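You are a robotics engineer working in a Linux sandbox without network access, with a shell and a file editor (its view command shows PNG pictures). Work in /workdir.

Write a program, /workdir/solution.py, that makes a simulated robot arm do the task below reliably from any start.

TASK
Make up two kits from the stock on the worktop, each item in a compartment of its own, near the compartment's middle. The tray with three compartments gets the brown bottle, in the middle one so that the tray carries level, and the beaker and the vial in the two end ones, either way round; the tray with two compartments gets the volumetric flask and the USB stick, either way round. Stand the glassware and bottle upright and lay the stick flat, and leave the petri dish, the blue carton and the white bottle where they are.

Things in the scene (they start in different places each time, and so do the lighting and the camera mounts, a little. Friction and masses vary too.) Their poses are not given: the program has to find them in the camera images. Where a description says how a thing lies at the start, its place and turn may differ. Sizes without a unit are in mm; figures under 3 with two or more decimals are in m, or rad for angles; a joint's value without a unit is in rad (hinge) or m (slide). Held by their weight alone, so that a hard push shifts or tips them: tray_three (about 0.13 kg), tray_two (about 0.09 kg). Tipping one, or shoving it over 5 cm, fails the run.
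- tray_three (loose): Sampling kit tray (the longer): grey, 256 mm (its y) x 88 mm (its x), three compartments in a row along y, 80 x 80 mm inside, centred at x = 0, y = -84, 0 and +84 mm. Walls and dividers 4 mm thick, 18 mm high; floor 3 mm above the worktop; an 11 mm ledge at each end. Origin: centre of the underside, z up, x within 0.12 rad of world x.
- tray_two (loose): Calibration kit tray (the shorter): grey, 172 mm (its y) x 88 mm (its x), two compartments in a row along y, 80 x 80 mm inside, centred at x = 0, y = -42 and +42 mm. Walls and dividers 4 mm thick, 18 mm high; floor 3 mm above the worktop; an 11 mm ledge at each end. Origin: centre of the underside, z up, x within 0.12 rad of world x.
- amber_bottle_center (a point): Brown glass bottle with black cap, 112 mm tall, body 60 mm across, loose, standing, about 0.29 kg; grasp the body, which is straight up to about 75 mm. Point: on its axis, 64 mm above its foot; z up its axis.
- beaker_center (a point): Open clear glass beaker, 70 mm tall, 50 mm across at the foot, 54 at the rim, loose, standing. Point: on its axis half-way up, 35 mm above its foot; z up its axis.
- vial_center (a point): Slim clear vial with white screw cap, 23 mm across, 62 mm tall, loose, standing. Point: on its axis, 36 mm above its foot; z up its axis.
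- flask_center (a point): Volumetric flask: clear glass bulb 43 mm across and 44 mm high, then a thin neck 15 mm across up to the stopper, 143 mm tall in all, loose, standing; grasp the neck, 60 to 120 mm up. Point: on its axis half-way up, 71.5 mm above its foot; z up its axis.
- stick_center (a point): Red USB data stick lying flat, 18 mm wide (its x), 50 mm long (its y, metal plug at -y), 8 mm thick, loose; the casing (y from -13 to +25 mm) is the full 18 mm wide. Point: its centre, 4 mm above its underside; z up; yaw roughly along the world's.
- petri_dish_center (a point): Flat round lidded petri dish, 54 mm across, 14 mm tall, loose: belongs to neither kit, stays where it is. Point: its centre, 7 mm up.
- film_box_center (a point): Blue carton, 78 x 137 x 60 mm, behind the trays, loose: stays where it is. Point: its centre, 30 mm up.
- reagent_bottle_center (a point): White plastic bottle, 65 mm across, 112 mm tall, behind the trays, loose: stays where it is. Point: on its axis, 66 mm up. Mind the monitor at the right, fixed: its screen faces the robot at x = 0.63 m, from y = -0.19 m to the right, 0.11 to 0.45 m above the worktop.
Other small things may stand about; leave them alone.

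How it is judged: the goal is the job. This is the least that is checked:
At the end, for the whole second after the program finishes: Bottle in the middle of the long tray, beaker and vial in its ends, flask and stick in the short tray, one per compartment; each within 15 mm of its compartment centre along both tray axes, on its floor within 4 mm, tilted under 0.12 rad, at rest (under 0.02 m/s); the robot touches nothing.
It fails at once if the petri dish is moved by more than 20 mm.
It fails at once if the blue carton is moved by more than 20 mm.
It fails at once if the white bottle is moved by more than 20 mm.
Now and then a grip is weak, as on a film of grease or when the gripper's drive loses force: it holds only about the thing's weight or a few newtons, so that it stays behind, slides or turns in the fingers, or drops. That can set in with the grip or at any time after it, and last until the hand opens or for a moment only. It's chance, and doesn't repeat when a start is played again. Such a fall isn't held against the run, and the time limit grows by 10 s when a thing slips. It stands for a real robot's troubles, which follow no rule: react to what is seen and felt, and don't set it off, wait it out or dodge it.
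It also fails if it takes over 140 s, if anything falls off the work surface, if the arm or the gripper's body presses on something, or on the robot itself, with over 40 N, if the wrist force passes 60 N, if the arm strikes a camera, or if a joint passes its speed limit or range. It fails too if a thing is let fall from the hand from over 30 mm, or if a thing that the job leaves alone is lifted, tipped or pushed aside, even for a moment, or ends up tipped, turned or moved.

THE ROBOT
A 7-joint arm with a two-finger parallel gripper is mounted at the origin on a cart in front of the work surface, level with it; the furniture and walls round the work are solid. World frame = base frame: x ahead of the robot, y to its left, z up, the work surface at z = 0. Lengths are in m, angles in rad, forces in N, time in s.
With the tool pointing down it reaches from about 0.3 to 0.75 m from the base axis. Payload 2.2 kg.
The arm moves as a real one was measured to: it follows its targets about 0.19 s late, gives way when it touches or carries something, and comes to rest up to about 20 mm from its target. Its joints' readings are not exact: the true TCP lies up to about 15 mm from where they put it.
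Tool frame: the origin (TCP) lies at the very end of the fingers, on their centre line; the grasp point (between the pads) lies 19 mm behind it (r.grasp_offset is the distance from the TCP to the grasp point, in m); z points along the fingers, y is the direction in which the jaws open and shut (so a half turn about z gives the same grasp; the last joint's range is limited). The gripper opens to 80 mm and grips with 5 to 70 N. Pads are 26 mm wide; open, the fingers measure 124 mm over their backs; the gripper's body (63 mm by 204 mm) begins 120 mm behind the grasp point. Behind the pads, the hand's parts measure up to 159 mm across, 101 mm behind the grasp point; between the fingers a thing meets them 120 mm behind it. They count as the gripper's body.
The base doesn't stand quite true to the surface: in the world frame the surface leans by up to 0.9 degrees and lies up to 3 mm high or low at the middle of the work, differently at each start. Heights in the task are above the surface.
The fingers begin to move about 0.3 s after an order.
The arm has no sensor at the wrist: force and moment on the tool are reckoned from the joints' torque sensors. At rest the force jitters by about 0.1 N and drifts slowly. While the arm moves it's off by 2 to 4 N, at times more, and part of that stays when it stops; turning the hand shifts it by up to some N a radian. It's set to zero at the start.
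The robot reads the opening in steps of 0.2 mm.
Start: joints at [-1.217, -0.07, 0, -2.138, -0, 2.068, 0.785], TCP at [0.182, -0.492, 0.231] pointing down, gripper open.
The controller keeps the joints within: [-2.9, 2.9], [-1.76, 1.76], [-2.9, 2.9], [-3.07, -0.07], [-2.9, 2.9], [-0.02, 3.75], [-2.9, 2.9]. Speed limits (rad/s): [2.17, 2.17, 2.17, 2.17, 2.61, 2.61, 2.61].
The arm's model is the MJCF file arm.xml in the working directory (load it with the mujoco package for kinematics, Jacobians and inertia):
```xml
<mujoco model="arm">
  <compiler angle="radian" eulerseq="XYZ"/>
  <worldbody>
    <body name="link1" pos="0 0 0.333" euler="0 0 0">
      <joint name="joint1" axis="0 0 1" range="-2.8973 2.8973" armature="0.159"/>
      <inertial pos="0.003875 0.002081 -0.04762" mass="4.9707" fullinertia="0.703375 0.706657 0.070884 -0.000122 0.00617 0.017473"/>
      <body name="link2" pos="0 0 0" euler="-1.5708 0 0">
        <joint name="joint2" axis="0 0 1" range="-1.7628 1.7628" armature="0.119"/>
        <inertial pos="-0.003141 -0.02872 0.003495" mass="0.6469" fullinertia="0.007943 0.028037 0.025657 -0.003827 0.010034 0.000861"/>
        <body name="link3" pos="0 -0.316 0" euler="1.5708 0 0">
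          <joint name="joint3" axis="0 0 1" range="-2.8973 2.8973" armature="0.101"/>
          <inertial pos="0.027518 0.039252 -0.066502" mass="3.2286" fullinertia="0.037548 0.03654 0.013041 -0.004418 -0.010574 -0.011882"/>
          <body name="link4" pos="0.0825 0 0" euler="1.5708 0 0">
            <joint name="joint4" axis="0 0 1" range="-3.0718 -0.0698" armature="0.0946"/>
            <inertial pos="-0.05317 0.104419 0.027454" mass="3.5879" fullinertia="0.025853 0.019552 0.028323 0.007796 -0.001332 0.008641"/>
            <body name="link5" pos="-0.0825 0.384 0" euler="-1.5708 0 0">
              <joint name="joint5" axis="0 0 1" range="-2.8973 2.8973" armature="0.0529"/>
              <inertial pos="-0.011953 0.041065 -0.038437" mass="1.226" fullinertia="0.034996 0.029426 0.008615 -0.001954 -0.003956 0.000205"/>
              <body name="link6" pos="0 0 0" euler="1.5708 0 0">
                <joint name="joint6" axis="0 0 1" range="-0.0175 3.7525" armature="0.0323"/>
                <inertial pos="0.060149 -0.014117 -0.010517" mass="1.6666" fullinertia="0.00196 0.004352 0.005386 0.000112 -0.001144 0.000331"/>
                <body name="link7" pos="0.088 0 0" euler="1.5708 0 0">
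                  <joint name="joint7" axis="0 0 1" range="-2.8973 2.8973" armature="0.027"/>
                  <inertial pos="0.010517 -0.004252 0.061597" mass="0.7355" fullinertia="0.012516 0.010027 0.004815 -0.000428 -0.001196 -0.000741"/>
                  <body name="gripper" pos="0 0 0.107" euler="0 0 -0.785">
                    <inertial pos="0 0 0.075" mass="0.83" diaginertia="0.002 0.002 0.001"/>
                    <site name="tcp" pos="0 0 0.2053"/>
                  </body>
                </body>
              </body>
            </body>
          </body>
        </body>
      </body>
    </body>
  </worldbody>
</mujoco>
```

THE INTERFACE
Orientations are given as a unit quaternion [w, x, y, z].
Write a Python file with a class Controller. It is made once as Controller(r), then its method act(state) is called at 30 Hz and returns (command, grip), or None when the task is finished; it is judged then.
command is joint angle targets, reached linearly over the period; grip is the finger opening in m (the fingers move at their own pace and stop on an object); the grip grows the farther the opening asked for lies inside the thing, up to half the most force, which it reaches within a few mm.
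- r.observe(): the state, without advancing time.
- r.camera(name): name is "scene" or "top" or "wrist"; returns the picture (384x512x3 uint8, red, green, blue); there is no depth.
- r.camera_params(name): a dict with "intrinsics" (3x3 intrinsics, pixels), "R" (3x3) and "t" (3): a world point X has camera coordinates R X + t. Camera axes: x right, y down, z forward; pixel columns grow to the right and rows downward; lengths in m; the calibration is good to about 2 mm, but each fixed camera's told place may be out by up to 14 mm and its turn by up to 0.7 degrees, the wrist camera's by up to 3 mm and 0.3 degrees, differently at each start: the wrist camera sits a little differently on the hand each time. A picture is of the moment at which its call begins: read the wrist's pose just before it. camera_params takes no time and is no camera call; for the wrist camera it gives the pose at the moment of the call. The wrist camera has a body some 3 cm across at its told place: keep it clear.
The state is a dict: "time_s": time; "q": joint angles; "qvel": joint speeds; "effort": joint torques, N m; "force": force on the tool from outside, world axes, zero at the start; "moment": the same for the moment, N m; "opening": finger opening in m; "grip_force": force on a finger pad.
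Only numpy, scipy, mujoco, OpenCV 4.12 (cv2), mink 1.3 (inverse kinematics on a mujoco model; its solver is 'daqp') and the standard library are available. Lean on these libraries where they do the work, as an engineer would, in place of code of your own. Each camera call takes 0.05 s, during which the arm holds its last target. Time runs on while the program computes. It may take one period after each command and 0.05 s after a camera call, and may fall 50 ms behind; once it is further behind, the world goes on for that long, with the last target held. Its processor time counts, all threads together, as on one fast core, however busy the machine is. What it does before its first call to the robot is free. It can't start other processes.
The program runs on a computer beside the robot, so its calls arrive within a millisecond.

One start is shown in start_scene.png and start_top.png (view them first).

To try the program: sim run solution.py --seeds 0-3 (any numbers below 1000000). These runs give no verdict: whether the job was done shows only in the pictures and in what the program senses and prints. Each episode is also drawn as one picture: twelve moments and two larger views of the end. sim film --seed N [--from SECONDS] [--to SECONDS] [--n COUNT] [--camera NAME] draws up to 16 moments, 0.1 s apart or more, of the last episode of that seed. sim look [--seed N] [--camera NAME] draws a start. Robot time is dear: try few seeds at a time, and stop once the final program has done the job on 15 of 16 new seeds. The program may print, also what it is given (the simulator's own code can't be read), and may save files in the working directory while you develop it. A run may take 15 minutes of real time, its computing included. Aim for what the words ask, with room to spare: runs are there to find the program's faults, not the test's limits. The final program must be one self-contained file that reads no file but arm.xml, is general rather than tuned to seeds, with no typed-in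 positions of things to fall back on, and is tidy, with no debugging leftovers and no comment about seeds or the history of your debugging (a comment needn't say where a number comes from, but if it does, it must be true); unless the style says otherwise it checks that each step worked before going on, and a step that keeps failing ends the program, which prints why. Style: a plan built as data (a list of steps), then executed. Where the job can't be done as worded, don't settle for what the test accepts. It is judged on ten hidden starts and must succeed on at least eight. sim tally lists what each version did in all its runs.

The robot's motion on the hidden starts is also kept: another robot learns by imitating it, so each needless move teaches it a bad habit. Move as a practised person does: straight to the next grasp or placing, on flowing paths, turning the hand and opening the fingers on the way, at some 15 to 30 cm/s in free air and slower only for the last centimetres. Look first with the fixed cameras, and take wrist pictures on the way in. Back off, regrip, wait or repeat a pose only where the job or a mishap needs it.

```bash
cd /workdir; ls -la; sim --help; nproc; python -V
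```

View /workdir/start_scene.png

View /workdir/start_top.png

```text
total 604
drwxr-xr-x  3 agent agent   4096 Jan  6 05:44 .
drwxr-xr-x 23 root  root    4096 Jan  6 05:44 ..
-rw-r--r--  1 agent agent   2538 Jan  1  1970 arm.xml
drwxr-xr-x  2 agent agent   4096 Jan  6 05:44 pics
-rw-r--r--  1 agent agent 292483 Jan  1  1970 start_scene.png
-rw-r--r--  1 agent agent 303529 Jan  1  1970 start_top.png
usage: sim [-h] {run,look,film,tally} ...

positional arguments:
  {run,look,film,tally}

options:
  -h, --help            show this help message and exit
4
Python 3.13.15
```

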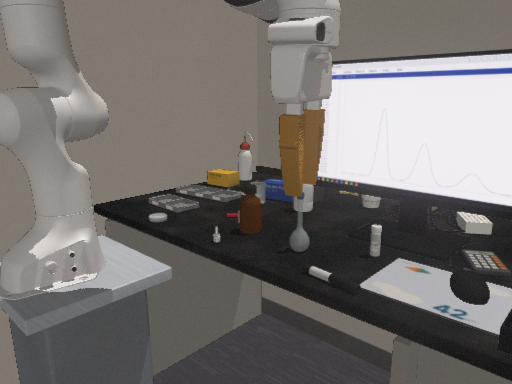

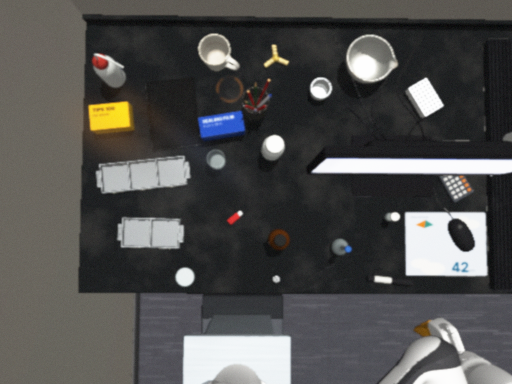

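```bash
cd /workdir; for c in run look film tally; do sim $c --help; done; ls pics; for s in 1 2 3 4 5 6; do sim look --seed $s --camera top; done; ls pics
```

```text
usage: sim run [-h] [--seeds SEEDS] [--film] program

positional arguments:
  program

options:
  -h, --help     show this help message and exit
  --seeds SEEDS
  --film
usage: sim look [-h] [--seed SEED] [--camera CAMERA]

options:
  -h, --help       show this help message and exit
  --seed SEED
  --camera CAMERA
usage: sim film [-h] [--seed SEED] [--from START] [--to STOP] [--n N]
                [--camera CAMERA]

options:
  -h, --help       show this help message and exit
  --seed SEED
  --from START
  --to STOP
  --n N
  --camera CAMERA
usage: sim tally [-h] [program]

positional arguments:
  program

options:
  -h, --help  show this help message and exit
picture: /workdir/pics/look_1.png
picture: /workdir/pics/look_2.png
picture: /workdir/pics/look_3.png
picture: /workdir/pics/look_4.png
picture: /workdir/pics/look_5.png
picture: /workdir/pics/look_6.png
look_1.png
look_2.png
look_3.png
look_4.png
look_5.png
look_6.png
```

```bash
cd /workdir; python -c "
import cv2,numpy as np
ims=[cv2.imread(f'pics/look_{i}.png') for i in range(1,7)]
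print(ims[0].shape)
cv2.imwrite('m.png',np.vstack([np.hstack(ims[:3]),np.hstack(ims[3:])]))"
```

View /workdir/m.png

```text
(384, 512, 3)
```

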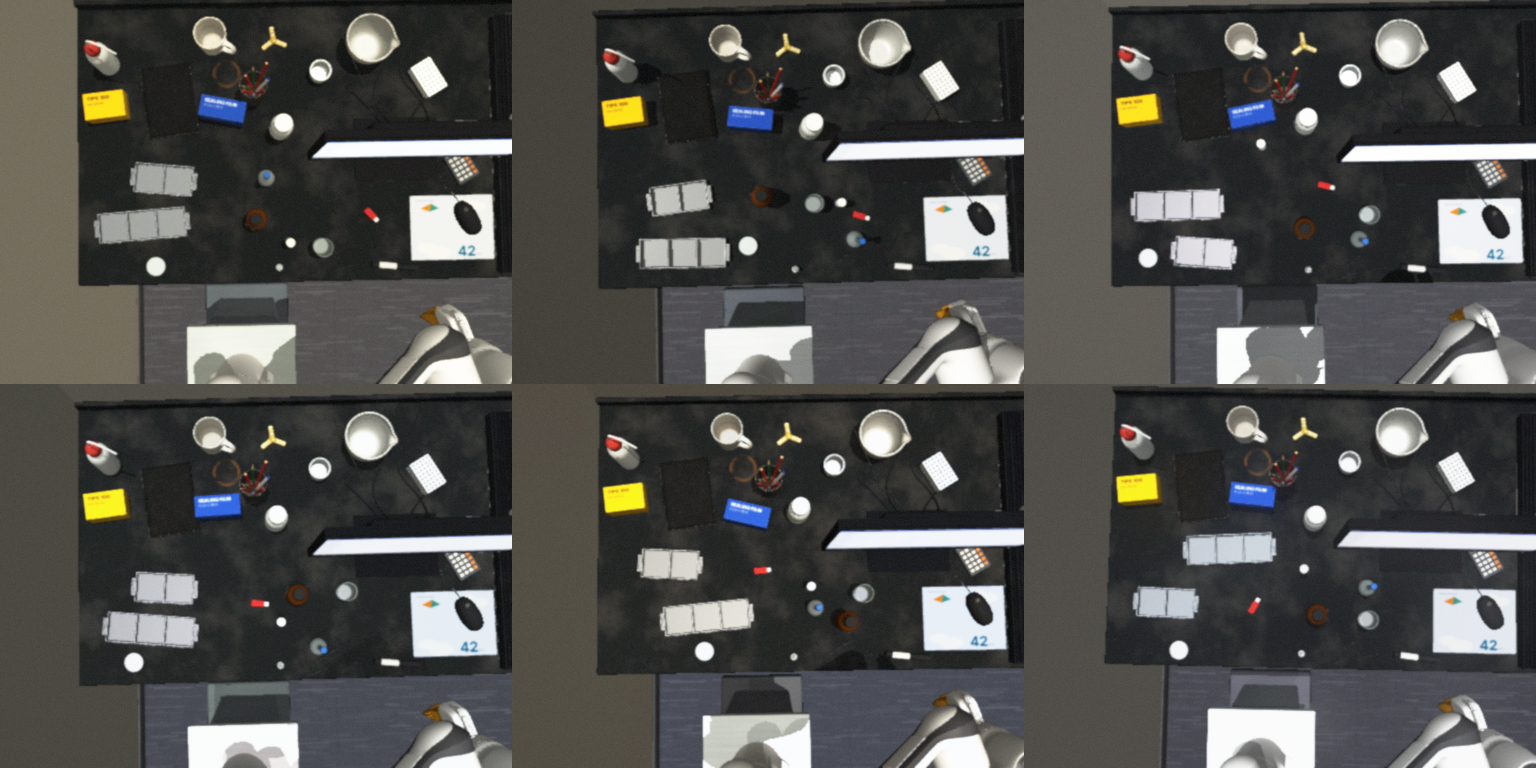

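```bash
cd /workdir; mkdir -p d; cat > probe.py <<'E'
import numpy as np, mujoco, cv2, pickle, time, os
from scipy.spatial.transform import Rotation as Ro
m=mujoco.MjModel.from_xml_path('arm.xml'); d=mujoco.MjData(m)
def fk(q):
    d.qpos[:]=q; mujoco.mj_kinematics(m,d); mujoco.mj_comPos(m,d)
    return d.site_xpos[0].copy(), d.site_xmat[0].reshape(3,3).copy()
def ik(p,R,q):
    q=q.copy()
    for i in range(10):
        a,B=fk(q); e=np.r_[p-a,Ro.from_matrix(R@B.T).as_rotvec()]
        J=np.zeros((6,7)); mujoco.mj_jacSite(m,d,J[:3],J[3:],0)
        J[:,2]=0
        q+=J.T@np.linalg.solve(J@J.T+1e-6*np.eye(6),e)
    return q
def down(y): return Ro.from_euler('z',y).as_matrix()@np.diag([1,-1,-1.])
class Controller:
    def __init__(s,r):
        s.r=r; s.g=s.run(); s.log=[]; s.pics=[]
    def snap(s,n):
        st=s.r.observe(); cp=s.r.camera_params(n); s.pics.append((n,st,cp,s.r.camera(n)))
    def run(s):
        for n in('top','scene','wrist'): s.snap(n); print(n,s.pics[-1][2])
        q=np.array(s.st['q']); p,R=fk(q); print(p,R,s.st,s.r.grasp_offset)
        y=np.arctan2(R[1,0],R[0,0])
        for P,Y,g in [((.4,-.25,.25),0,.08),((.42,-.1,.2),0,.08),((.42,.2,.25),0,.04),((.42,.2,.17),0,.0),((.45,.2,.17),1.57,.08),((.45,-.1,.2),-1.,.08)]:
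            P=np.array(P); T=max(1,np.linalg.norm(P-p)/.2,abs(Y-y)/1.); N=int(T*30)
            for i in range(N+45):
                u=min(1,(i+1)/N); u=u**3*(10-15*u+6*u*u)
                q=ik(p+(P-p)*u,down(y+(Y-y)*u),q); s.log.append((s.st,q,g)); yield q,g
            p,y=P,Y
            for n in('wrist','top','scene'): s.snap(n)
            print(P,fk(s.st['q'])[0]-P,s.st['force'])
        pickle.dump((s.log,s.pics),open('d/probe%d.pk'%len(os.listdir('d')),'wb'))
    def act(s,st):
        s.st=st; return next(s.g,None)
E
sim run probe.py --seeds 1; ls d pics
```

```text
seed 1: ran (20.58 s)
  peaks (forces smoothed over 0.04 s; joint_speed as a share of its limit): {'wrist_N': 1.55, 'joint_speed': 0.7}
  printed:
    top {'intrinsics': array([[464.94421812,   0.        , 261.85423658],
           [  0.        , 464.94421812, 193.65462021],
           [  0.        ,   0.        ,   1.        ]]), 'R': array([[-0.01900675, -0.99981779,  0.00177073],
           [-0.99965024,  0.01897093, -0.01842558],
           [ 0.01838863, -0.00212032, -0.99982867]]), 't': array([-0.04217164,  0.52829183,  1.36825721])}
    scene {'intrinsics': array([[404.19580163,   0.        , 255.32907692],
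           [  0.        , 404.19580163, 195.39709876],
           [  0.        ,   0.        ,   1.        ]]), 'R': array([[ 0.66457917, -0.74710172, -0.01317397],
           [-0.19009237, -0.15199217, -0.96992952],
           [ 0.72263367,  0.64709922, -0.24302916]]), 't': array([-0.41963034,  0.1663542 ,  0.86691862])}
    wrist {'intrinsics': array([[400.24151859,   0.        , 257.94822602],
           [  0.        , 400.24151859, 190.61824352],
           [  0.        ,   0.        ,   1.        ]]), 'R': array([[-9.38054733e-01, -3.46487062e-01,  1.85695850e-04],
           [-3.33492441e-01,  9.03019150e-01,  2.70812125e-01],
           [-9.40005842e-02,  2.53974667e-01, -9.62632203e-01]]), 't': array([-0.00671453,  0.467764  ,  0.55628685])}
    [ 0.18110902 -0.49033816  0.22569877] [[ 3.46451588e-01 -9.38060120e-01 -3.80906828e-03]
     [-9.38003067e-01 -3.46472526e-01  1.03457275e-02]
     [-1.10246519e-02 -1.13759746e-05 -9.99939227e-01]] {'time_s': 0.0, 'q': array([-1.21699674e+00, -6.28334991e-02,  3.26662629e-06, -2.14136152e+00,
            4.77276954e-06,  2.06750314e+00,  7.84992860e-01]), 'qvel': array([-0.00109961, -0.00063215,  0.00111407,  0.00074412,  0.00074206,
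            0.00123971,  0.00034023]), 'effort': array([  0.28354634, -29.16117412,   0.34969907,  23.88606753,
             0.63133292,   2.73383822,   0.11571082]), 'force': array([0., 0., 0.]), 'moment': array([ 0.00548942, -0.01255953,  0.00371587]), 'grip_force': 0.0, 'opening': 0.080472} 0.0189
    [ 0.4  -0.25  0.25] [ 0.00094497  0.00210438 -0.01127705] [ 0.91395138  5.33203234 -0.64415901]
    [ 0.42 -0.1   0.2 ] [-0.00177585  0.00101424 -0.00747161] [2.20337839 5.58821472 1.9736428 ]
    [0.42 0.2  0.25] [-0.00294374 -0.00166645 -0.00902734] [2.80802074 4.30319863 2.08835379]
    [0.42 0.2  0.17] [-0.00473487 -0.00244848 -0.00567327] [3.25203626 5.66766989 0.86568864]
    [0.45 0.2  0.17] [-0.00990166 -0.00049415 -0.00612497] [-2.87919029  9.00526142 -1.69595875]
    [ 0.45 -0.1   0.2 ] [-0.00175422  0.00215303 -0.01034037] [0.86901958 2.89310807 0.65057159]
seed 1 drawn, picture: /workdir/pics/film_1_1.png
1 run
d:
probe0.pk

pics:
film_1_1.png
look_1.png
look_2.png
look_3.png
look_4.png
look_5.png
look_6.png
```

```bash
cd /workdir; cat > a1.py <<'E'
from probe import *
np.set_printoptions(precision=4,suppress=True,linewidth=160)
log,pics=pickle.load(open('d/probe0.pk','rb'))
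w=[p for p in pics if p[0]=='wrist']
for n,st,cp,im in w:
    p,R=fk(st['q']); c=-cp['R'].T@cp['t']; print(R.T@(c-p),Ro.from_matrix(R.T@cp['R'].T).as_rotvec())
print(R.T@cp['R'].T)
for n,st,cp,im in pics[:2]: print(-cp['R'].T@cp['t'])
ims=[x[3][:,:,::-1] for x in w[1:]]
cv2.imwrite('m.png',np.vstack([np.hstack(ims[:3]),np.hstack(ims[3:])]))
ims=[x[3][:,:,::-1] for x in pics if x[0]=='scene'][1:]
cv2.imwrite('m2.png',np.vstack([np.hstack(ims[:3]),np.hstack(ims[3:])]))
for st,q,g in log[::6]: print('%.2f'%st['time_s'],(st['q']-q)*1e3//.1/10,st['force'].round(1),g,round(st['opening'],4),round(st['grip_force'],1))
E
python a1.py; python -c "import matplotlib"
```

View /workdir/m.png

View /workdir/m2.png

```text
[ 0.0762  0.0066 -0.184 ] [-0.2068 -0.2065  1.5609]
[ 0.0762  0.0066 -0.184 ] [-0.2068 -0.2065  1.5609]
[ 0.0762  0.0066 -0.184 ] [-0.2068 -0.2065  1.5609]
[ 0.0762  0.0066 -0.184 ] [-0.2068 -0.2065  1.5609]
[ 0.0762  0.0066 -0.184 ] [-0.2068 -0.2065  1.5609]
[ 0.0762  0.0066 -0.184 ] [-0.2068 -0.2065  1.5609]
[ 0.0762  0.0066 -0.184 ] [-0.2067 -0.2065  1.5609]
[[ 0.     -0.9656 -0.2602]
 [ 1.     -0.      0.0002]
 [-0.0002 -0.2602  0.9656]]
[ 0.5021 -0.0493  1.3778]
[-0.316  -0.8492  0.3665]
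0.00 [ -0.1   9.3   0.   13.3   0.  -15.1   0. ] [0. 0. 0.] 0.08 0.0805 0.0
0.35 [-13.8  20.5  -0.1  20.5   0.  -15.3  16.2] [ 2.3  1.6 -0.1] 0.08 0.0805 0.0
0.55 [-62.4  64.1   0.   54.8   0.  -14.4  73.7] [-0.5 -0.5 -0.5] 0.08 0.0801 0.0
0.75 [-122.4  113.3    1.4   91.9    0.    -7.9  127.8] [-0.4  0.7 -2.4] 0.08 0.08 0.0
0.95 [-165.2  115.8    6.    84.9   -0.1    5.2  158.3] [ 0.3  1.8 -0.1] 0.08 0.08 0.0
1.15 [-166.4   75.1   11.3   41.6    0.    17.9  160.3] [ 1.7  2.4 -2.7] 0.08 0.08 0.0
1.35 [-122.5   31.8   13.4    2.3    0.    20.1  135.4] [ 1.5  4.2 -0.3] 0.08 0.08 0.0
1.55 [-58.8  15.   13.4 -12.6   0.   21.6  89.2] [ 2.4  6.3 -0.2] 0.08 0.08 0.0
1.75 [-13.   13.5  13.4 -14.7   0.   22.2  45.2] [ 1.3  4.4 -0.6] 0.08 0.08 0.0
1.95 [ -6.7  13.5  13.1 -14.7  -0.1  22.3  25.7] [1.7 4.3 0.8] 0.08 0.08 0.0
2.15 [ -6.7  13.5  12.4 -14.7   0.   22.2  20.8] [ 1.3  4.4 -0. ] 0.08 0.08 0.0
2.35 [ -6.7  13.4  12.4 -14.7   0.   22.2  20.1] [ 1.3  4.8 -0.4] 0.08 0.08 0.0
2.55 [ -6.7  13.5  12.4 -14.7   0.   22.2  19.9] [ 1.   5.  -0.4] 0.08 0.08 0.0
2.75 [ -6.7  13.5  12.4 -14.7   0.   22.2  19.9] [ 1.1  5.1 -0.7] 0.08 0.08 0.0
2.95 [ -6.7  13.4  12.4 -14.7   0.   22.3  19.9] [ 0.8  5.2 -0.7] 0.08 0.08 0.0
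3.15 [ -6.7  13.4  12.4 -14.7   0.   22.3  19.9] [ 0.8  5.4 -0.6] 0.08 0.08 0.0
3.50 [-12.4  16.4  12.4  -9.2  -0.1  19.7  14.3] [ 0.8  5.4 -0.6] 0.08 0.08 0.0
3.70 [-67.2  42.2  12.4  41.6  -0.1  -5.3 -43.1] [ 0.7  4.5 -2.4] 0.08 0.08 0.0
3.90 [-135.5   71.4   12.4  102.7   -0.1  -51.2 -128.6] [1.3 2.8 0.7] 0.08 0.08 0.0
4.10 [-130.6   63.9   12.4   97.2    0.   -69.4 -131.7] [ 2.3  5.2 -0.4] 0.08 0.08 0.0
4.30 [-55.8  46.4  12.4  52.2  -0.1 -43.9 -62.1] [ 2.4  5.4 -0.4] 0.08 0.08 0.0
4.50 [ -7.8  38.2  12.4  23.4  -0.1 -22.5 -13.5] [ 3.3  4.  -0. ] 0.08 0.08 0.0
4.70 [ -6.6  34.2  10.2  18.8   0.  -19.5 -10.6] [ 1.1  5.  -0.2] 0.08 0.08 0.0
4.90 [ -6.6  32.9   9.   18.7   0.  -19.5 -10.6] [2.3 5.4 1.4] 0.08 0.08 0.0
5.10 [ -6.6  32.9   9.   18.7   0.  -19.5 -10.6] [2.4 5.4 1.4] 0.08 0.08 0.0
5.30 [ -6.6  32.9   9.   18.6   0.  -19.5 -10.6] [2.4 5.7 1.8] 0.08 0.08 0.0
5.50 [ -6.6  32.9   9.   18.6   0.  -19.5 -10.6] [2.3 5.6 1.9] 0.08 0.08 0.0
5.70 [ -6.6  32.9   9.   18.6   0.  -19.5 -10.6] [2.2 5.6 1.9] 0.08 0.08 0.0
5.90 [ -6.7  32.9   9.   18.6   0.  -19.5 -10.7] [2.2 5.6 2. ] 0.04 0.08 0.0
6.25 [-26.5  40.9   9.   22.1   0.  -15.  -30.5] [1.9 5.7 2. ] 0.04 0.08 0.0
6.45 [-98.   64.1   9.   28.6  -0.1   3.3 -99.1] [2.4 4.  0.2] 0.04 0.0738 0.0
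6.65 [-171.    70.4    9.    14.4    0.    33.6 -172.5] [1.9 4.5 0.2] 0.04 0.0543 0.0
6.85 [-197.9   32.8    9.   -31.     0.    49.9 -203.4] [ 1.8  4.9 -0. ] 0.04 0.0405 0.0
7.05 [-165.8  -24.6    9.5  -85.     0.    54.5 -174.9] [ 4.   4.4 -1.3] 0.04 0.04 0.0
7.25 [ -98.8  -57.3    9.7  -97.7    0.    46.7 -109.1] [-0.1  5.9 -0.7] 0.04 0.04 0.0
7.45 [-34.8 -40.3   9.7 -65.8   0.   35.2 -43.6] [0.5 6.8 0.5] 0.04 0.04 0.0
7.65 [ -9.3 -13.1   9.7 -36.6  -0.1  28.2 -14.9] [ 3.2  3.8 -0.1] 0.04 0.04 0.0
7.85 [ -9.   -4.    9.3 -28.9   0.   26.  -13.1] [2.5 5.  1.3] 0.04 0.04 0.0
8.05 [ -9.   -3.6   9.3 -27.7   0.   24.8 -12.8] [2.9 3.9 1.7] 0.04 0.04 0.0
8.25 [ -9.   -3.6   9.3 -27.5   0.   24.6 -12.7] [3.  4.4 1.9] 0.04 0.04 0.0
8.45 [ -9.1  -3.6   9.3 -27.5   0.   24.6 -12.7] [2.9 4.2 1.9] 0.04 0.04 0.0
8.65 [ -9.   -3.6   9.3 -27.5   0.   24.6 -12.7] [2.9 4.2 2. ] 0.04 0.04 0.0
8.85 [ -9.1  -3.6   9.3 -27.5  -0.1  24.6 -12.7] [2.9 4.3 2.1] 0.04 0.04 0.0
9.05 [ -9.   -3.6   9.2 -27.5   0.   24.5 -12.7] [2.8 4.3 2.1] 0.0 0.04 0.0
9.40 [ -9.   -9.2   9.3 -14.9  -0.1   6.2 -12.7] [2.7 4.4 2.1] 0.0 0.04 0.0
9.60 [ -9.  -25.    9.3  24.8   0.  -55.4 -12.6] [2.4 6.1 1.5] 0.0 0.0338 0.0
9.80 [  -9.   -35.2    9.3   49.5    0.  -101.8  -12.4] [0.8 4.8 1.9] 0.0 0.0143 0.0
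10.00 [ -9.  -22.2   9.3  32.8  -0.1 -77.6 -12.4] [3.2 6.  0.2] 0.0 0.0005 0.0
10.20 [ -9.1   5.9   9.3  10.1   0.  -32.4 -12.4] [ 3.3  5.7 -1.8] 0.0 0.0005 0.0
10.40 [ -9.1  14.3   9.2   5.8  -0.1 -20.1 -12.4] [2.1 4.7 1.1] 0.0 0.0005 0.0
10.60 [ -9.1  14.3   9.2   5.8   0.  -18.7 -12.3] [3.  6.3 0.9] 0.0 0.0005 0.0
10.80 [ -9.   14.3   9.3   5.8   0.  -18.6 -12.4] [3.  5.8 1.1] 0.0 0.0005 0.0
11.00 [ -9.   14.3   9.3   5.8  -0.1 -18.6 -12.4] [3.2 5.9 0.9] 0.0 0.0005 0.0
11.20 [ -9.   14.3   9.3   5.8   0.  -18.6 -12.3] [3.2 5.9 1. ] 0.0 0.0005 0.0
11.40 [ -9.   14.3   9.2   5.8   0.  -18.6 -12.3] [3.3 5.8 1. ] 0.0 0.0005 0.0
11.60 [ -9.   14.3   9.2   5.8  -0.1 -18.6 -12.4] [3.3 5.8 0.9] 0.0 0.0005 0.0
11.95 [ -8.9  13.9   9.3   5.3  -0.1 -18.6  -3.7] [3.3 5.5 0.8] 0.08 0.0005 0.0
12.15 [ -7.2   8.9   9.3  -0.1   0.  -18.   96.1] [3.5 5.1 0.8] 0.08 0.0005 0.0
12.35 [ -3.   -3.3   9.2 -13.3   0.  -15.7 261.1] [ 1.2  4.1 -0.5] 0.08 0.0161 0.0
12.55 [  2.8 -20.3   8.8 -32.3   0.  -10.5 394. ] [2.3 5.1 0.5] 0.08 0.0361 0.0
12.75 [  9.  -30.5   5.3 -43.8  -0.1  -6.8 441.6] [-2.7  6.7 -0.5] 0.08 0.0561 0.0
12.95 [ 11.3 -28.7   2.4 -42.3   0.   -4.8 385. ] [-0.9  6.2 -0.3] 0.08 0.0761 0.0
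13.15 [  8.9 -19.8   1.7 -33.9   0.   -3.6 248.6] [-2.5  7.2  1.5] 0.08 0.08 0.0
13.35 [  6.3  -9.9   1.6 -24.1   0.   -3.3 102.1] [-2.2  7.1  1.6] 0.08 0.08 0.0
13.55 [  5.7  -5.    1.6 -19.2  -0.1  -3.3  36.5] [-1.7  8.6 -0.3] 0.08 0.08 0.0
13.75 [  5.7  -4.4   1.6 -18.4   0.   -3.3  24. ] [-2.8  8.5 -0.9] 0.08 0.08 0.0
13.95 [  5.7  -4.4   1.6 -18.4   0.   -3.3  21.8] [-2.8  8.6 -2. ] 0.08 0.08 0.0
14.15 [  5.7  -4.4   1.6 -18.3   0.   -3.4  21.4] [-2.7  8.6 -1.6] 0.08 0.08 0.0
14.35 [  5.7  -4.4   1.6 -18.3   0.   -3.3  21.3] [-2.7  8.7 -1.6] 0.08 0.08 0.0
14.55 [  5.8  -4.4   1.6 -18.4  -0.1  -3.3  21.4] [-2.9  8.7 -1.8] 0.08 0.08 0.0
14.75 [  5.8  -4.4   1.6 -18.4   0.   -3.3  21.3] [-2.7  8.8 -1.7] 0.08 0.08 0.0
15.10 [  5.9  -4.4   1.6 -18.3   0.   -3.3  21. ] [-2.9  8.6 -1.6] 0.08 0.08 0.0
15.30 [ 11.   -0.7   1.6 -14.9   0.   -3.1   2.1] [-3.1  8.8 -1.8] 0.08 0.08 0.0
15.50 [ 25.8  12.8   1.3  -2.6   0.   -1.9 -66.7] [-1.4  7.1 -0.8] 0.08 0.08 0.0
15.70 [  46.2   37.7    0.1   19.5    0.     1.  -149.4] [-4.6  7.4  0.6] 0.08 0.08 0.0
15.90 [  69.4   68.3   -1.    44.2    0.     6.6 -225.2] [-2.3 10.2 -2.7] 0.08 0.08 0.0
16.10 [  90.    82.6   -2.6   51.     0.    15.4 -286.1] [-1.2  7.9  0.2] 0.08 0.08 0.0
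16.30 [ 103.7   77.1   -4.2   41.6    0.    23.  -323. ] [ 0.4  9.1 -0.5] 0.08 0.08 0.0
16.50 [ 107.5   61.    -5.3   25.1    0.    24.7 -331.5] [ 1.   6.9 -0.5] 0.08 0.08 0.0
16.70 [  99.9   42.7   -6.     8.    -0.1   24.9 -311.1] [ 0.9  5.4 -0.2] 0.08 0.08 0.0
16.90 [  82.5   27.6   -6.2   -7.     0.    26.2 -264.6] [ 2.7  5.2 -0.7] 0.08 0.08 0.0
17.10 [  59.4   16.5   -6.3  -21.1    0.    30.6 -198.4] [ 1.3  4.8 -0.4] 0.08 0.08 0.0
17.30 [  35.9   10.7   -6.3  -25.2    0.    30.5 -123.7] [ 2.5  1.1 -1.5] 0.08 0.08 0.0
17.50 [ 17.4   8.7  -6.3 -21.7   0.   27.2 -57.9] [ 1.7  0.8 -1.7] 0.08 0.08 0.0
17.70 [  9.6   8.6  -6.3 -19.3   0.   25.4 -21.8] [ 0.8  3.3 -1.9] 0.08 0.08 0.0
17.90 [  9.4   8.6  -6.3 -19.1   0.   25.2 -12.7] [1.6 4.2 0.6] 0.08 0.08 0.0
18.10 [  9.4   8.6  -6.3 -19.1   0.   25.1 -11. ] [0.8 4.  0.2] 0.08 0.08 0.0
18.30 [  9.4   8.6  -6.3 -19.1  -0.1  25.2 -10.7] [1.  3.3 0.6] 0.08 0.08 0.0
18.50 [  9.4   8.6  -6.3 -19.1   0.   25.1 -10.7] [0.6 3.2 0.7] 0.08 0.08 0.0
18.70 [  9.4   8.6  -6.3 -19.1   0.   25.1 -10.7] [0.7 3.3 0.7] 0.08 0.08 0.0
18.90 [  9.4   8.6  -6.3 -19.1   0.   25.2 -10.7] [0.8 3.  0.7] 0.08 0.08 0.0
19.10 [  9.4   8.6  -6.3 -19.1  -0.1  25.2 -10.6] [0.8 3.  0.6] 0.08 0.08 0.0
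Traceback (most recent call last):
  File "<string>", line 1, in <module>
    import matplotlib
ModuleNotFoundError: No module named 'matplotlib'
```

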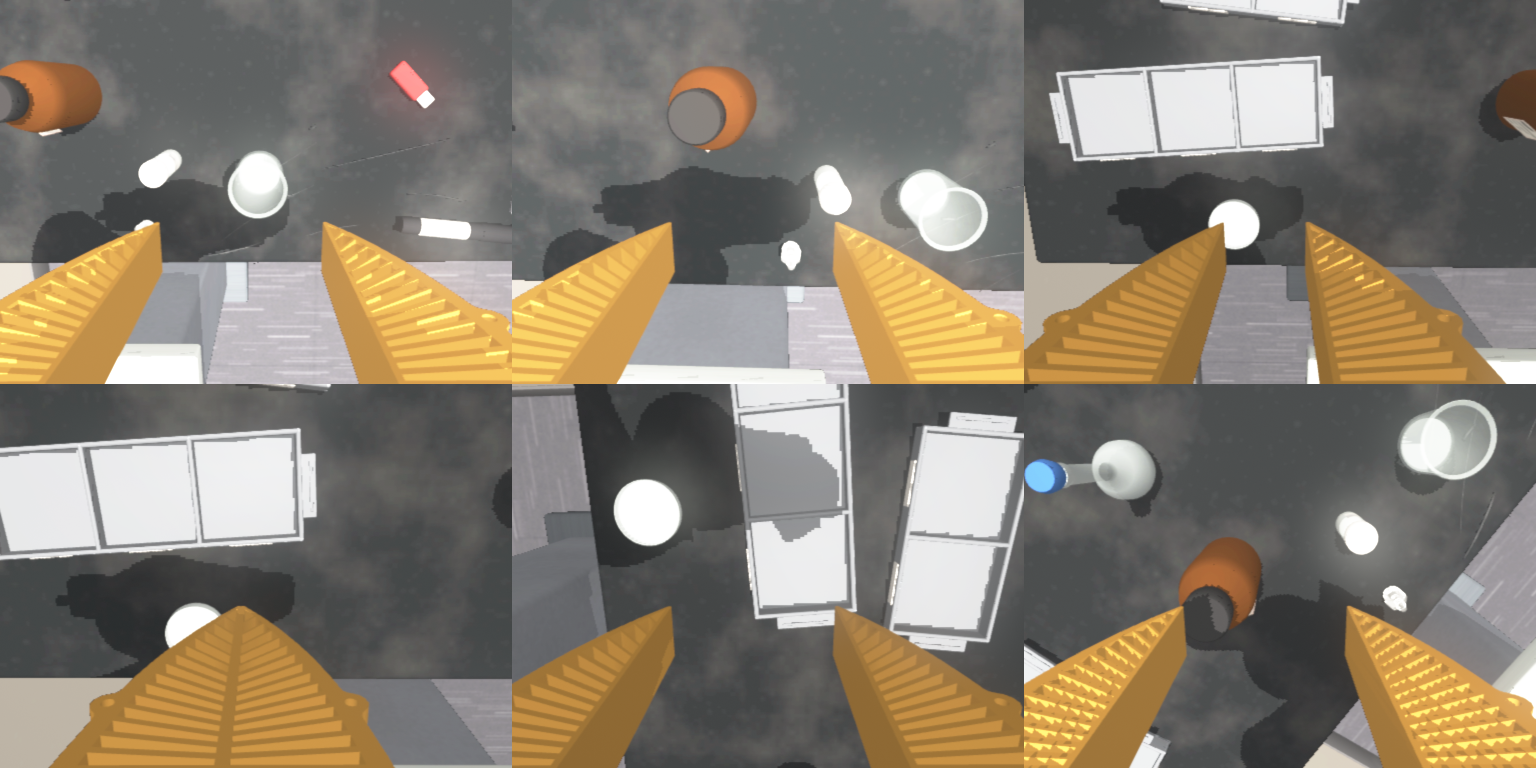

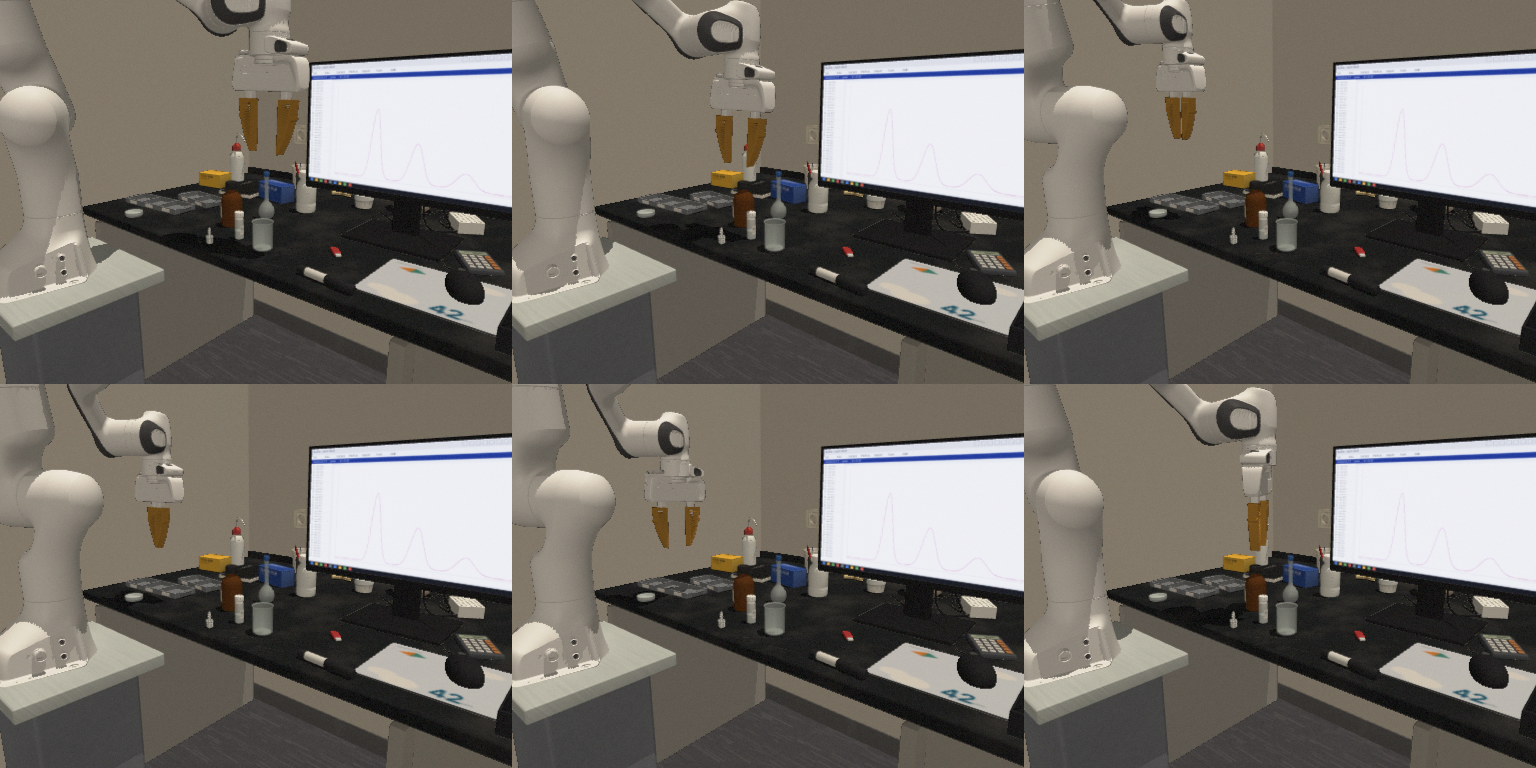

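```bash
cd /workdir; mkdir -p top scene; time (for s in $(seq 0 39); do sim look --seed $s --camera top >/dev/null; mv pics/look_$s.png top/$s.png; done); python -c "
import cv2,numpy as np
ims=[cv2.imread(f'top/{i}.png')[80:310,70:454] for i in range(7,31)]
cv2.imwrite('m.png',np.vstack([np.hstack(ims[i:i+4]) for i in range(0,24,4)]))"
cat > a2.py <<'E'
from probe import *
np.set_printoptions(precision=3,suppress=True,linewidth=160)
log,pics=pickle.load(open('d/probe0.pk','rb'))
t=np.array([l[0]['time_s'] for l in log]); q=np.array([l[0]['q'] for l in log]); v=np.array([l[0]['qvel'] for l in log]); c=np.array([l[1] for l in log])
a=np.gradient(v,t,axis=0)
for j in (0,1,3,5,6):
    k=abs(v[:,j])>.03
    A=np.c_[v[k,j],a[k,j],np.sign(v[k,j]),np.ones(k.sum())]; b=(c-q)[k,j]
    x=np.linalg.lstsq(A,b,rcond=None)[0]; print(j,x*1e3,(A@x-b).std())
P=np.array([fk(x)[0] for x in q]); C=np.array([fk(x)[0] for x in c]); V=np.gradient(P,t,axis=0); Ac=np.gradient(V,t,axis=0)
for j in range(3):
    k=abs(V[:,j])>.01
    A=np.c_[V[k,j],Ac[k,j],np.sign(V[k,j]),np.ones(k.sum())]; b=(C-P)[k,j]
    x=np.linalg.lstsq(A,b,rcond=None)[0]; print(j,x*1e3,(A@x-b).std())
w=[p for p in pics if p[0]=='wrist']
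s=pics[1][3][160:270,195:355,::-1]
cv2.imwrite('m2.png',np.vstack([cv2.resize(s,(1280,880),interpolation=cv2.INTER_CUBIC),cv2.resize(w[6][3][:200,:,::-1],(1280,500),interpolation=cv2.INTER_CUBIC)]))
E
python a2.py
```

View /workdir/m.png

View /workdir/m2.png

```text
0 [182.85   22.049  17.277   2.636] 0.004647865099201224
1 [205.061  37.003  21.299 -18.128] 0.008418740311016554
3 [249.16   25.873  17.932   3.773] 0.00913462566158
5 [201.045  16.762  20.355  -0.346] 0.006161358993858126
6 [224.818  19.067  19.22   -6.313] 0.008428927260360911
0 [159.792  21.002   0.167   2.559] 0.005549835354140695
1 [187.135  24.167   5.004   0.398] 0.002746509346387249
2 [195.02   24.469   2.077   7.742] 0.002510947170106566
mv: cannot stat 'pics/look_0.png': No such file or directory

real	1m28.360s
user	0m1.212s
sys	0m0.243s
```

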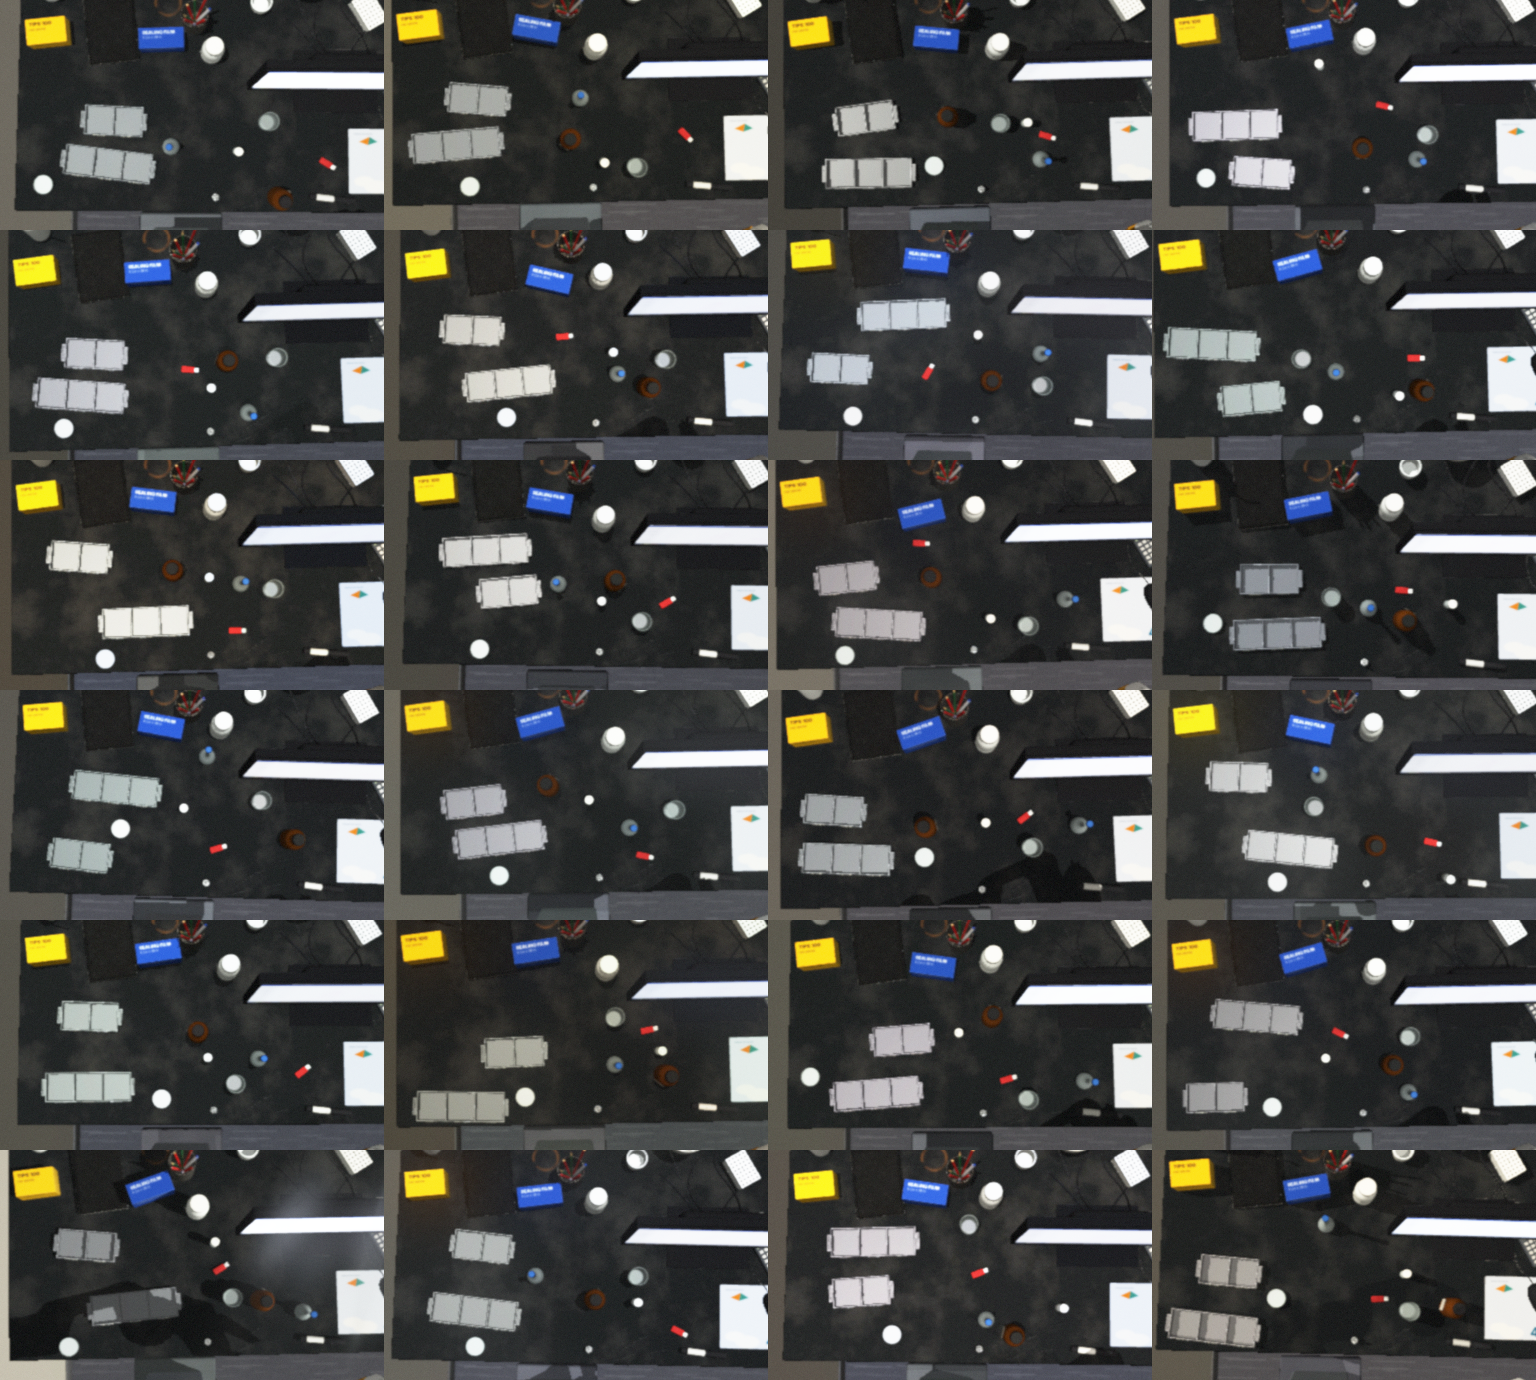

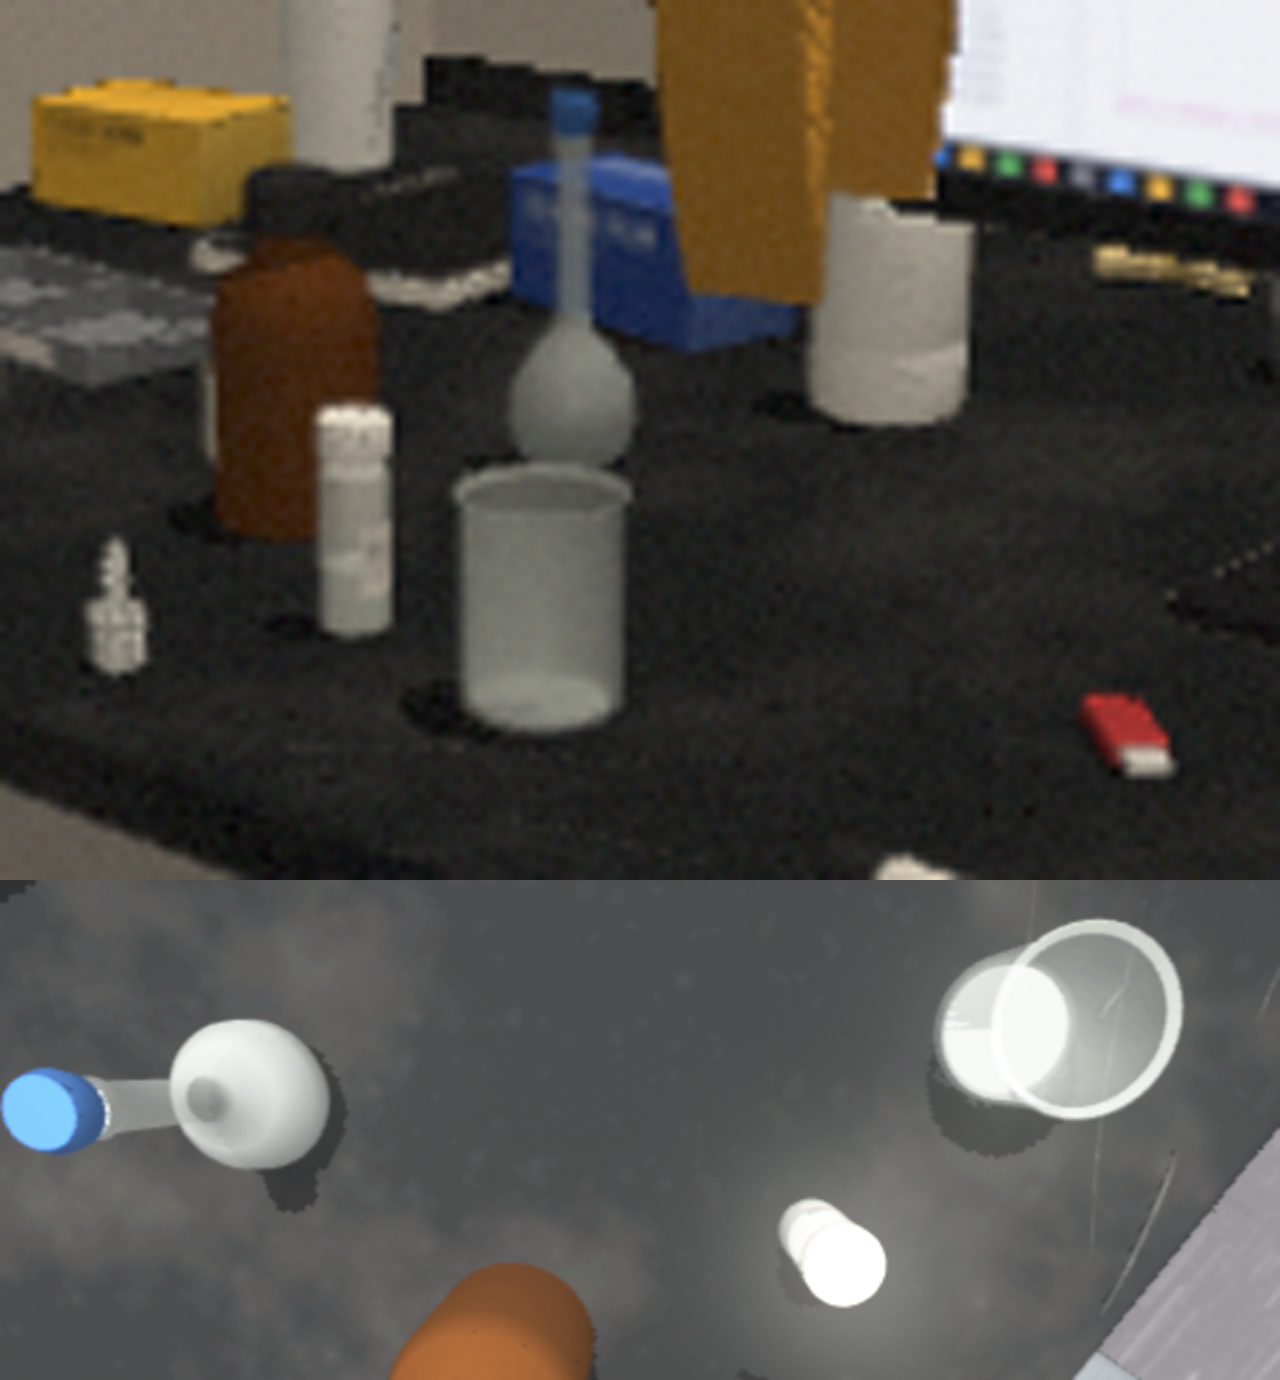

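```bash
cd /workdir; rm -f pics/look_*; (for s in $(seq 100 169); do f=$(sim look --seed $s --camera top | sed 's/picture: //'); mv $f top/$s.png; done); md5sum top/*.png | sort | awk 'a[$1]++{print $2}' | xargs -r rm; ls top | wc -l
cat > a3.py <<'E'
from probe import *
np.set_printoptions(precision=3,suppress=True,linewidth=160)
log,pics=pickle.load(open('d/probe0.pk','rb'))
t=np.array([l[0]['time_s'] for l in log]); q=np.array([l[0]['q'] for l in log]); v=np.array([l[0]['qvel'] for l in log]); c=np.array([l[1] for l in log])
ef=np.array([l[0]['effort'] for l in log])
a=np.gradient(v,t,axis=0)
Ks=[];Ds=[];Ms=[];G=[]
for x in q:
    fk(x); J=np.zeros((6,7)); mujoco.mj_jacSite(m,d,J[:3],J[3:],0); mujoco.mj_forward(m,d); M=np.zeros((7,7))
    for i in range(7): mujoco.mj_mulM(m,d,M[i],np.eye(7)[i])
    Ks.append(J.T@np.diag([750]*3+[15]*3)@J+np.diag([40,30,50,25,35,25,10])); Ds.append(J.T@np.diag([37]*3+[2]*3)@J+np.diag([4,6,5,5,3,2,1])); Ms.append(M);G.append(d.qfrc_bias.copy())
mv=lambda A,x:np.einsum('nij,nj->ni',np.array(A),x)
for dl in (.03,.05,.07,.09,.11,.13):
    cd=np.array([np.interp(t-dl,t,c[:,j]) for j in range(7)]).T
    tau=mv(Ks,cd-q)-mv(Ds,v)-mv(Ms,a)
    o=[]
    for j in (0,1,3,5,6):
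        k=abs(v[:,j])>.03
        A=np.c_[np.sign(v[k,j]),np.ones(k.sum())]; b=tau[k,j]
        x=np.linalg.lstsq(A,b,rcond=None)[0]; o.append(np.r_[x,(A@x-b).std()])
    print(dl,*o)
for i in range(0,60,3): print(t[i].round(2),(Ks[i]@(c[i]-q[i])).round(2),v[i].round(2))
E
python a3.py
```

```text
103
0.03 [10.282  1.156  5.517] [ 1.32  -3.162  2.487] [4.114 3.65  2.252] [0.502 0.883 1.744] [ 1.724 -0.225  1.138]
0.05 [8.595 0.974 4.483] [ 1.167 -3.204  2.157] [3.79  3.652 1.888] [0.58  0.834 1.623] [ 1.386 -0.177  0.842]
0.07 [6.903 0.788 3.467] [ 1.014 -3.248  1.825] [3.455 3.655 1.546] [0.658 0.788 1.5  ] [ 1.047 -0.128  0.548]
0.09 [5.201 0.594 2.474] [ 0.863 -3.299  1.487] [3.097 3.663 1.239] [0.737 0.75  1.367] [ 0.704 -0.078  0.259]
0.11 [3.494 0.397 1.525] [ 0.712 -3.353  1.151] [2.725 3.673 1.01 ] [0.816 0.718 1.231] [ 0.36  -0.028  0.078]
0.13 [1.782 0.196 0.745] [ 0.563 -3.411  0.822] [2.34  3.685 0.918] [0.896 0.691 1.091] [0.014 0.022 0.34 ]
0.0 [ 0.01 -0.44  0.01 -0.17  0.    0.54 -0.  ] [-0. -0.  0.  0.  0.  0.  0.]
0.25 [ 0.78 -0.55  0.65 -0.35  0.21  0.41 -0.13] [ 0.   -0.   -0.   -0.02 -0.    0.    0.  ]
0.35 [ 3.79 -1.7   3.2   0.01  1.03  0.34 -0.61] [ 0.    0.   -0.   -0.05  0.   -0.    0.  ]
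0.45 [ 9.54 -3.25  8.04 -0.32  2.58 -0.25 -1.57] [ 0.04  0.    0.   -0.04 -0.   -0.   -0.01]
0.55 [17.02 -4.91 14.32 -1.71  4.63 -1.55 -2.78] [ 0.14 -0.01  0.   -0.04  0.    0.   -0.15]
0.65 [24.97 -6.74 20.92 -3.23  6.86 -3.04 -3.96] [ 0.26 -0.07  0.01 -0.11  0.    0.   -0.28]
0.75 [32.18 -8.15 26.71 -4.21  8.93 -4.18 -5.01] [ 0.41 -0.18  0.01 -0.18  0.   -0.   -0.39]
0.85 [37.62 -8.73 30.76 -4.46 10.52 -4.78 -5.83] [ 0.55 -0.26  0.02 -0.24  0.   -0.   -0.48]
0.95 [40.58 -8.49 32.53 -3.86 11.41 -4.71 -6.34] [ 0.68 -0.31  0.03 -0.27  0.   -0.   -0.54]
1.05 [40.77 -7.72 31.98 -2.47 11.49 -4.06 -6.51] [ 0.77 -0.3   0.03 -0.25  0.   -0.   -0.56]
1.15 [38.23 -6.77 29.34 -0.48 10.76 -2.93 -6.33] [ 0.8  -0.25  0.02 -0.18  0.   -0.03 -0.57]
1.25 [33.38 -5.89 25.13  1.61  9.35 -1.58 -5.82] [ 0.78 -0.18  0.01 -0.11  0.   -0.04 -0.54]
1.35 [26.92 -5.09 19.93  3.08  7.42 -0.54 -5.02] [ 0.7  -0.1   0.   -0.03  0.   -0.04 -0.5 ]
1.45 [19.56 -4.5  14.2   3.75  5.2   0.   -4.02] [ 0.57 -0.03  0.   -0.    0.   -0.01 -0.43]
1.55 [12.09 -4.41  8.43  4.24  2.94  0.25 -2.92] [ 0.42 -0.   -0.    0.   -0.   -0.   -0.34]
1.65 [ 5.56 -4.49  3.36  4.51  0.99  0.36 -1.89] [ 0.26  0.    0.    0.   -0.   -0.   -0.24]
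1.75 [ 1.26 -4.51  0.02  4.52 -0.25  0.37 -1.13] [ 0.12 -0.    0.   -0.    0.    0.   -0.16]
1.85 [-0.27 -4.51 -1.18  4.52 -0.63  0.37 -0.73] [ 0.01  0.   -0.   -0.   -0.   -0.   -0.09]
1.95 [-0.35 -4.51 -1.24  4.51 -0.56  0.36 -0.55] [-0.   -0.   -0.01 -0.   -0.   -0.   -0.05]
2.05 [-0.32 -4.5  -1.18  4.51 -0.5   0.37 -0.47] [ 0.   -0.   -0.   -0.    0.    0.   -0.02]
```

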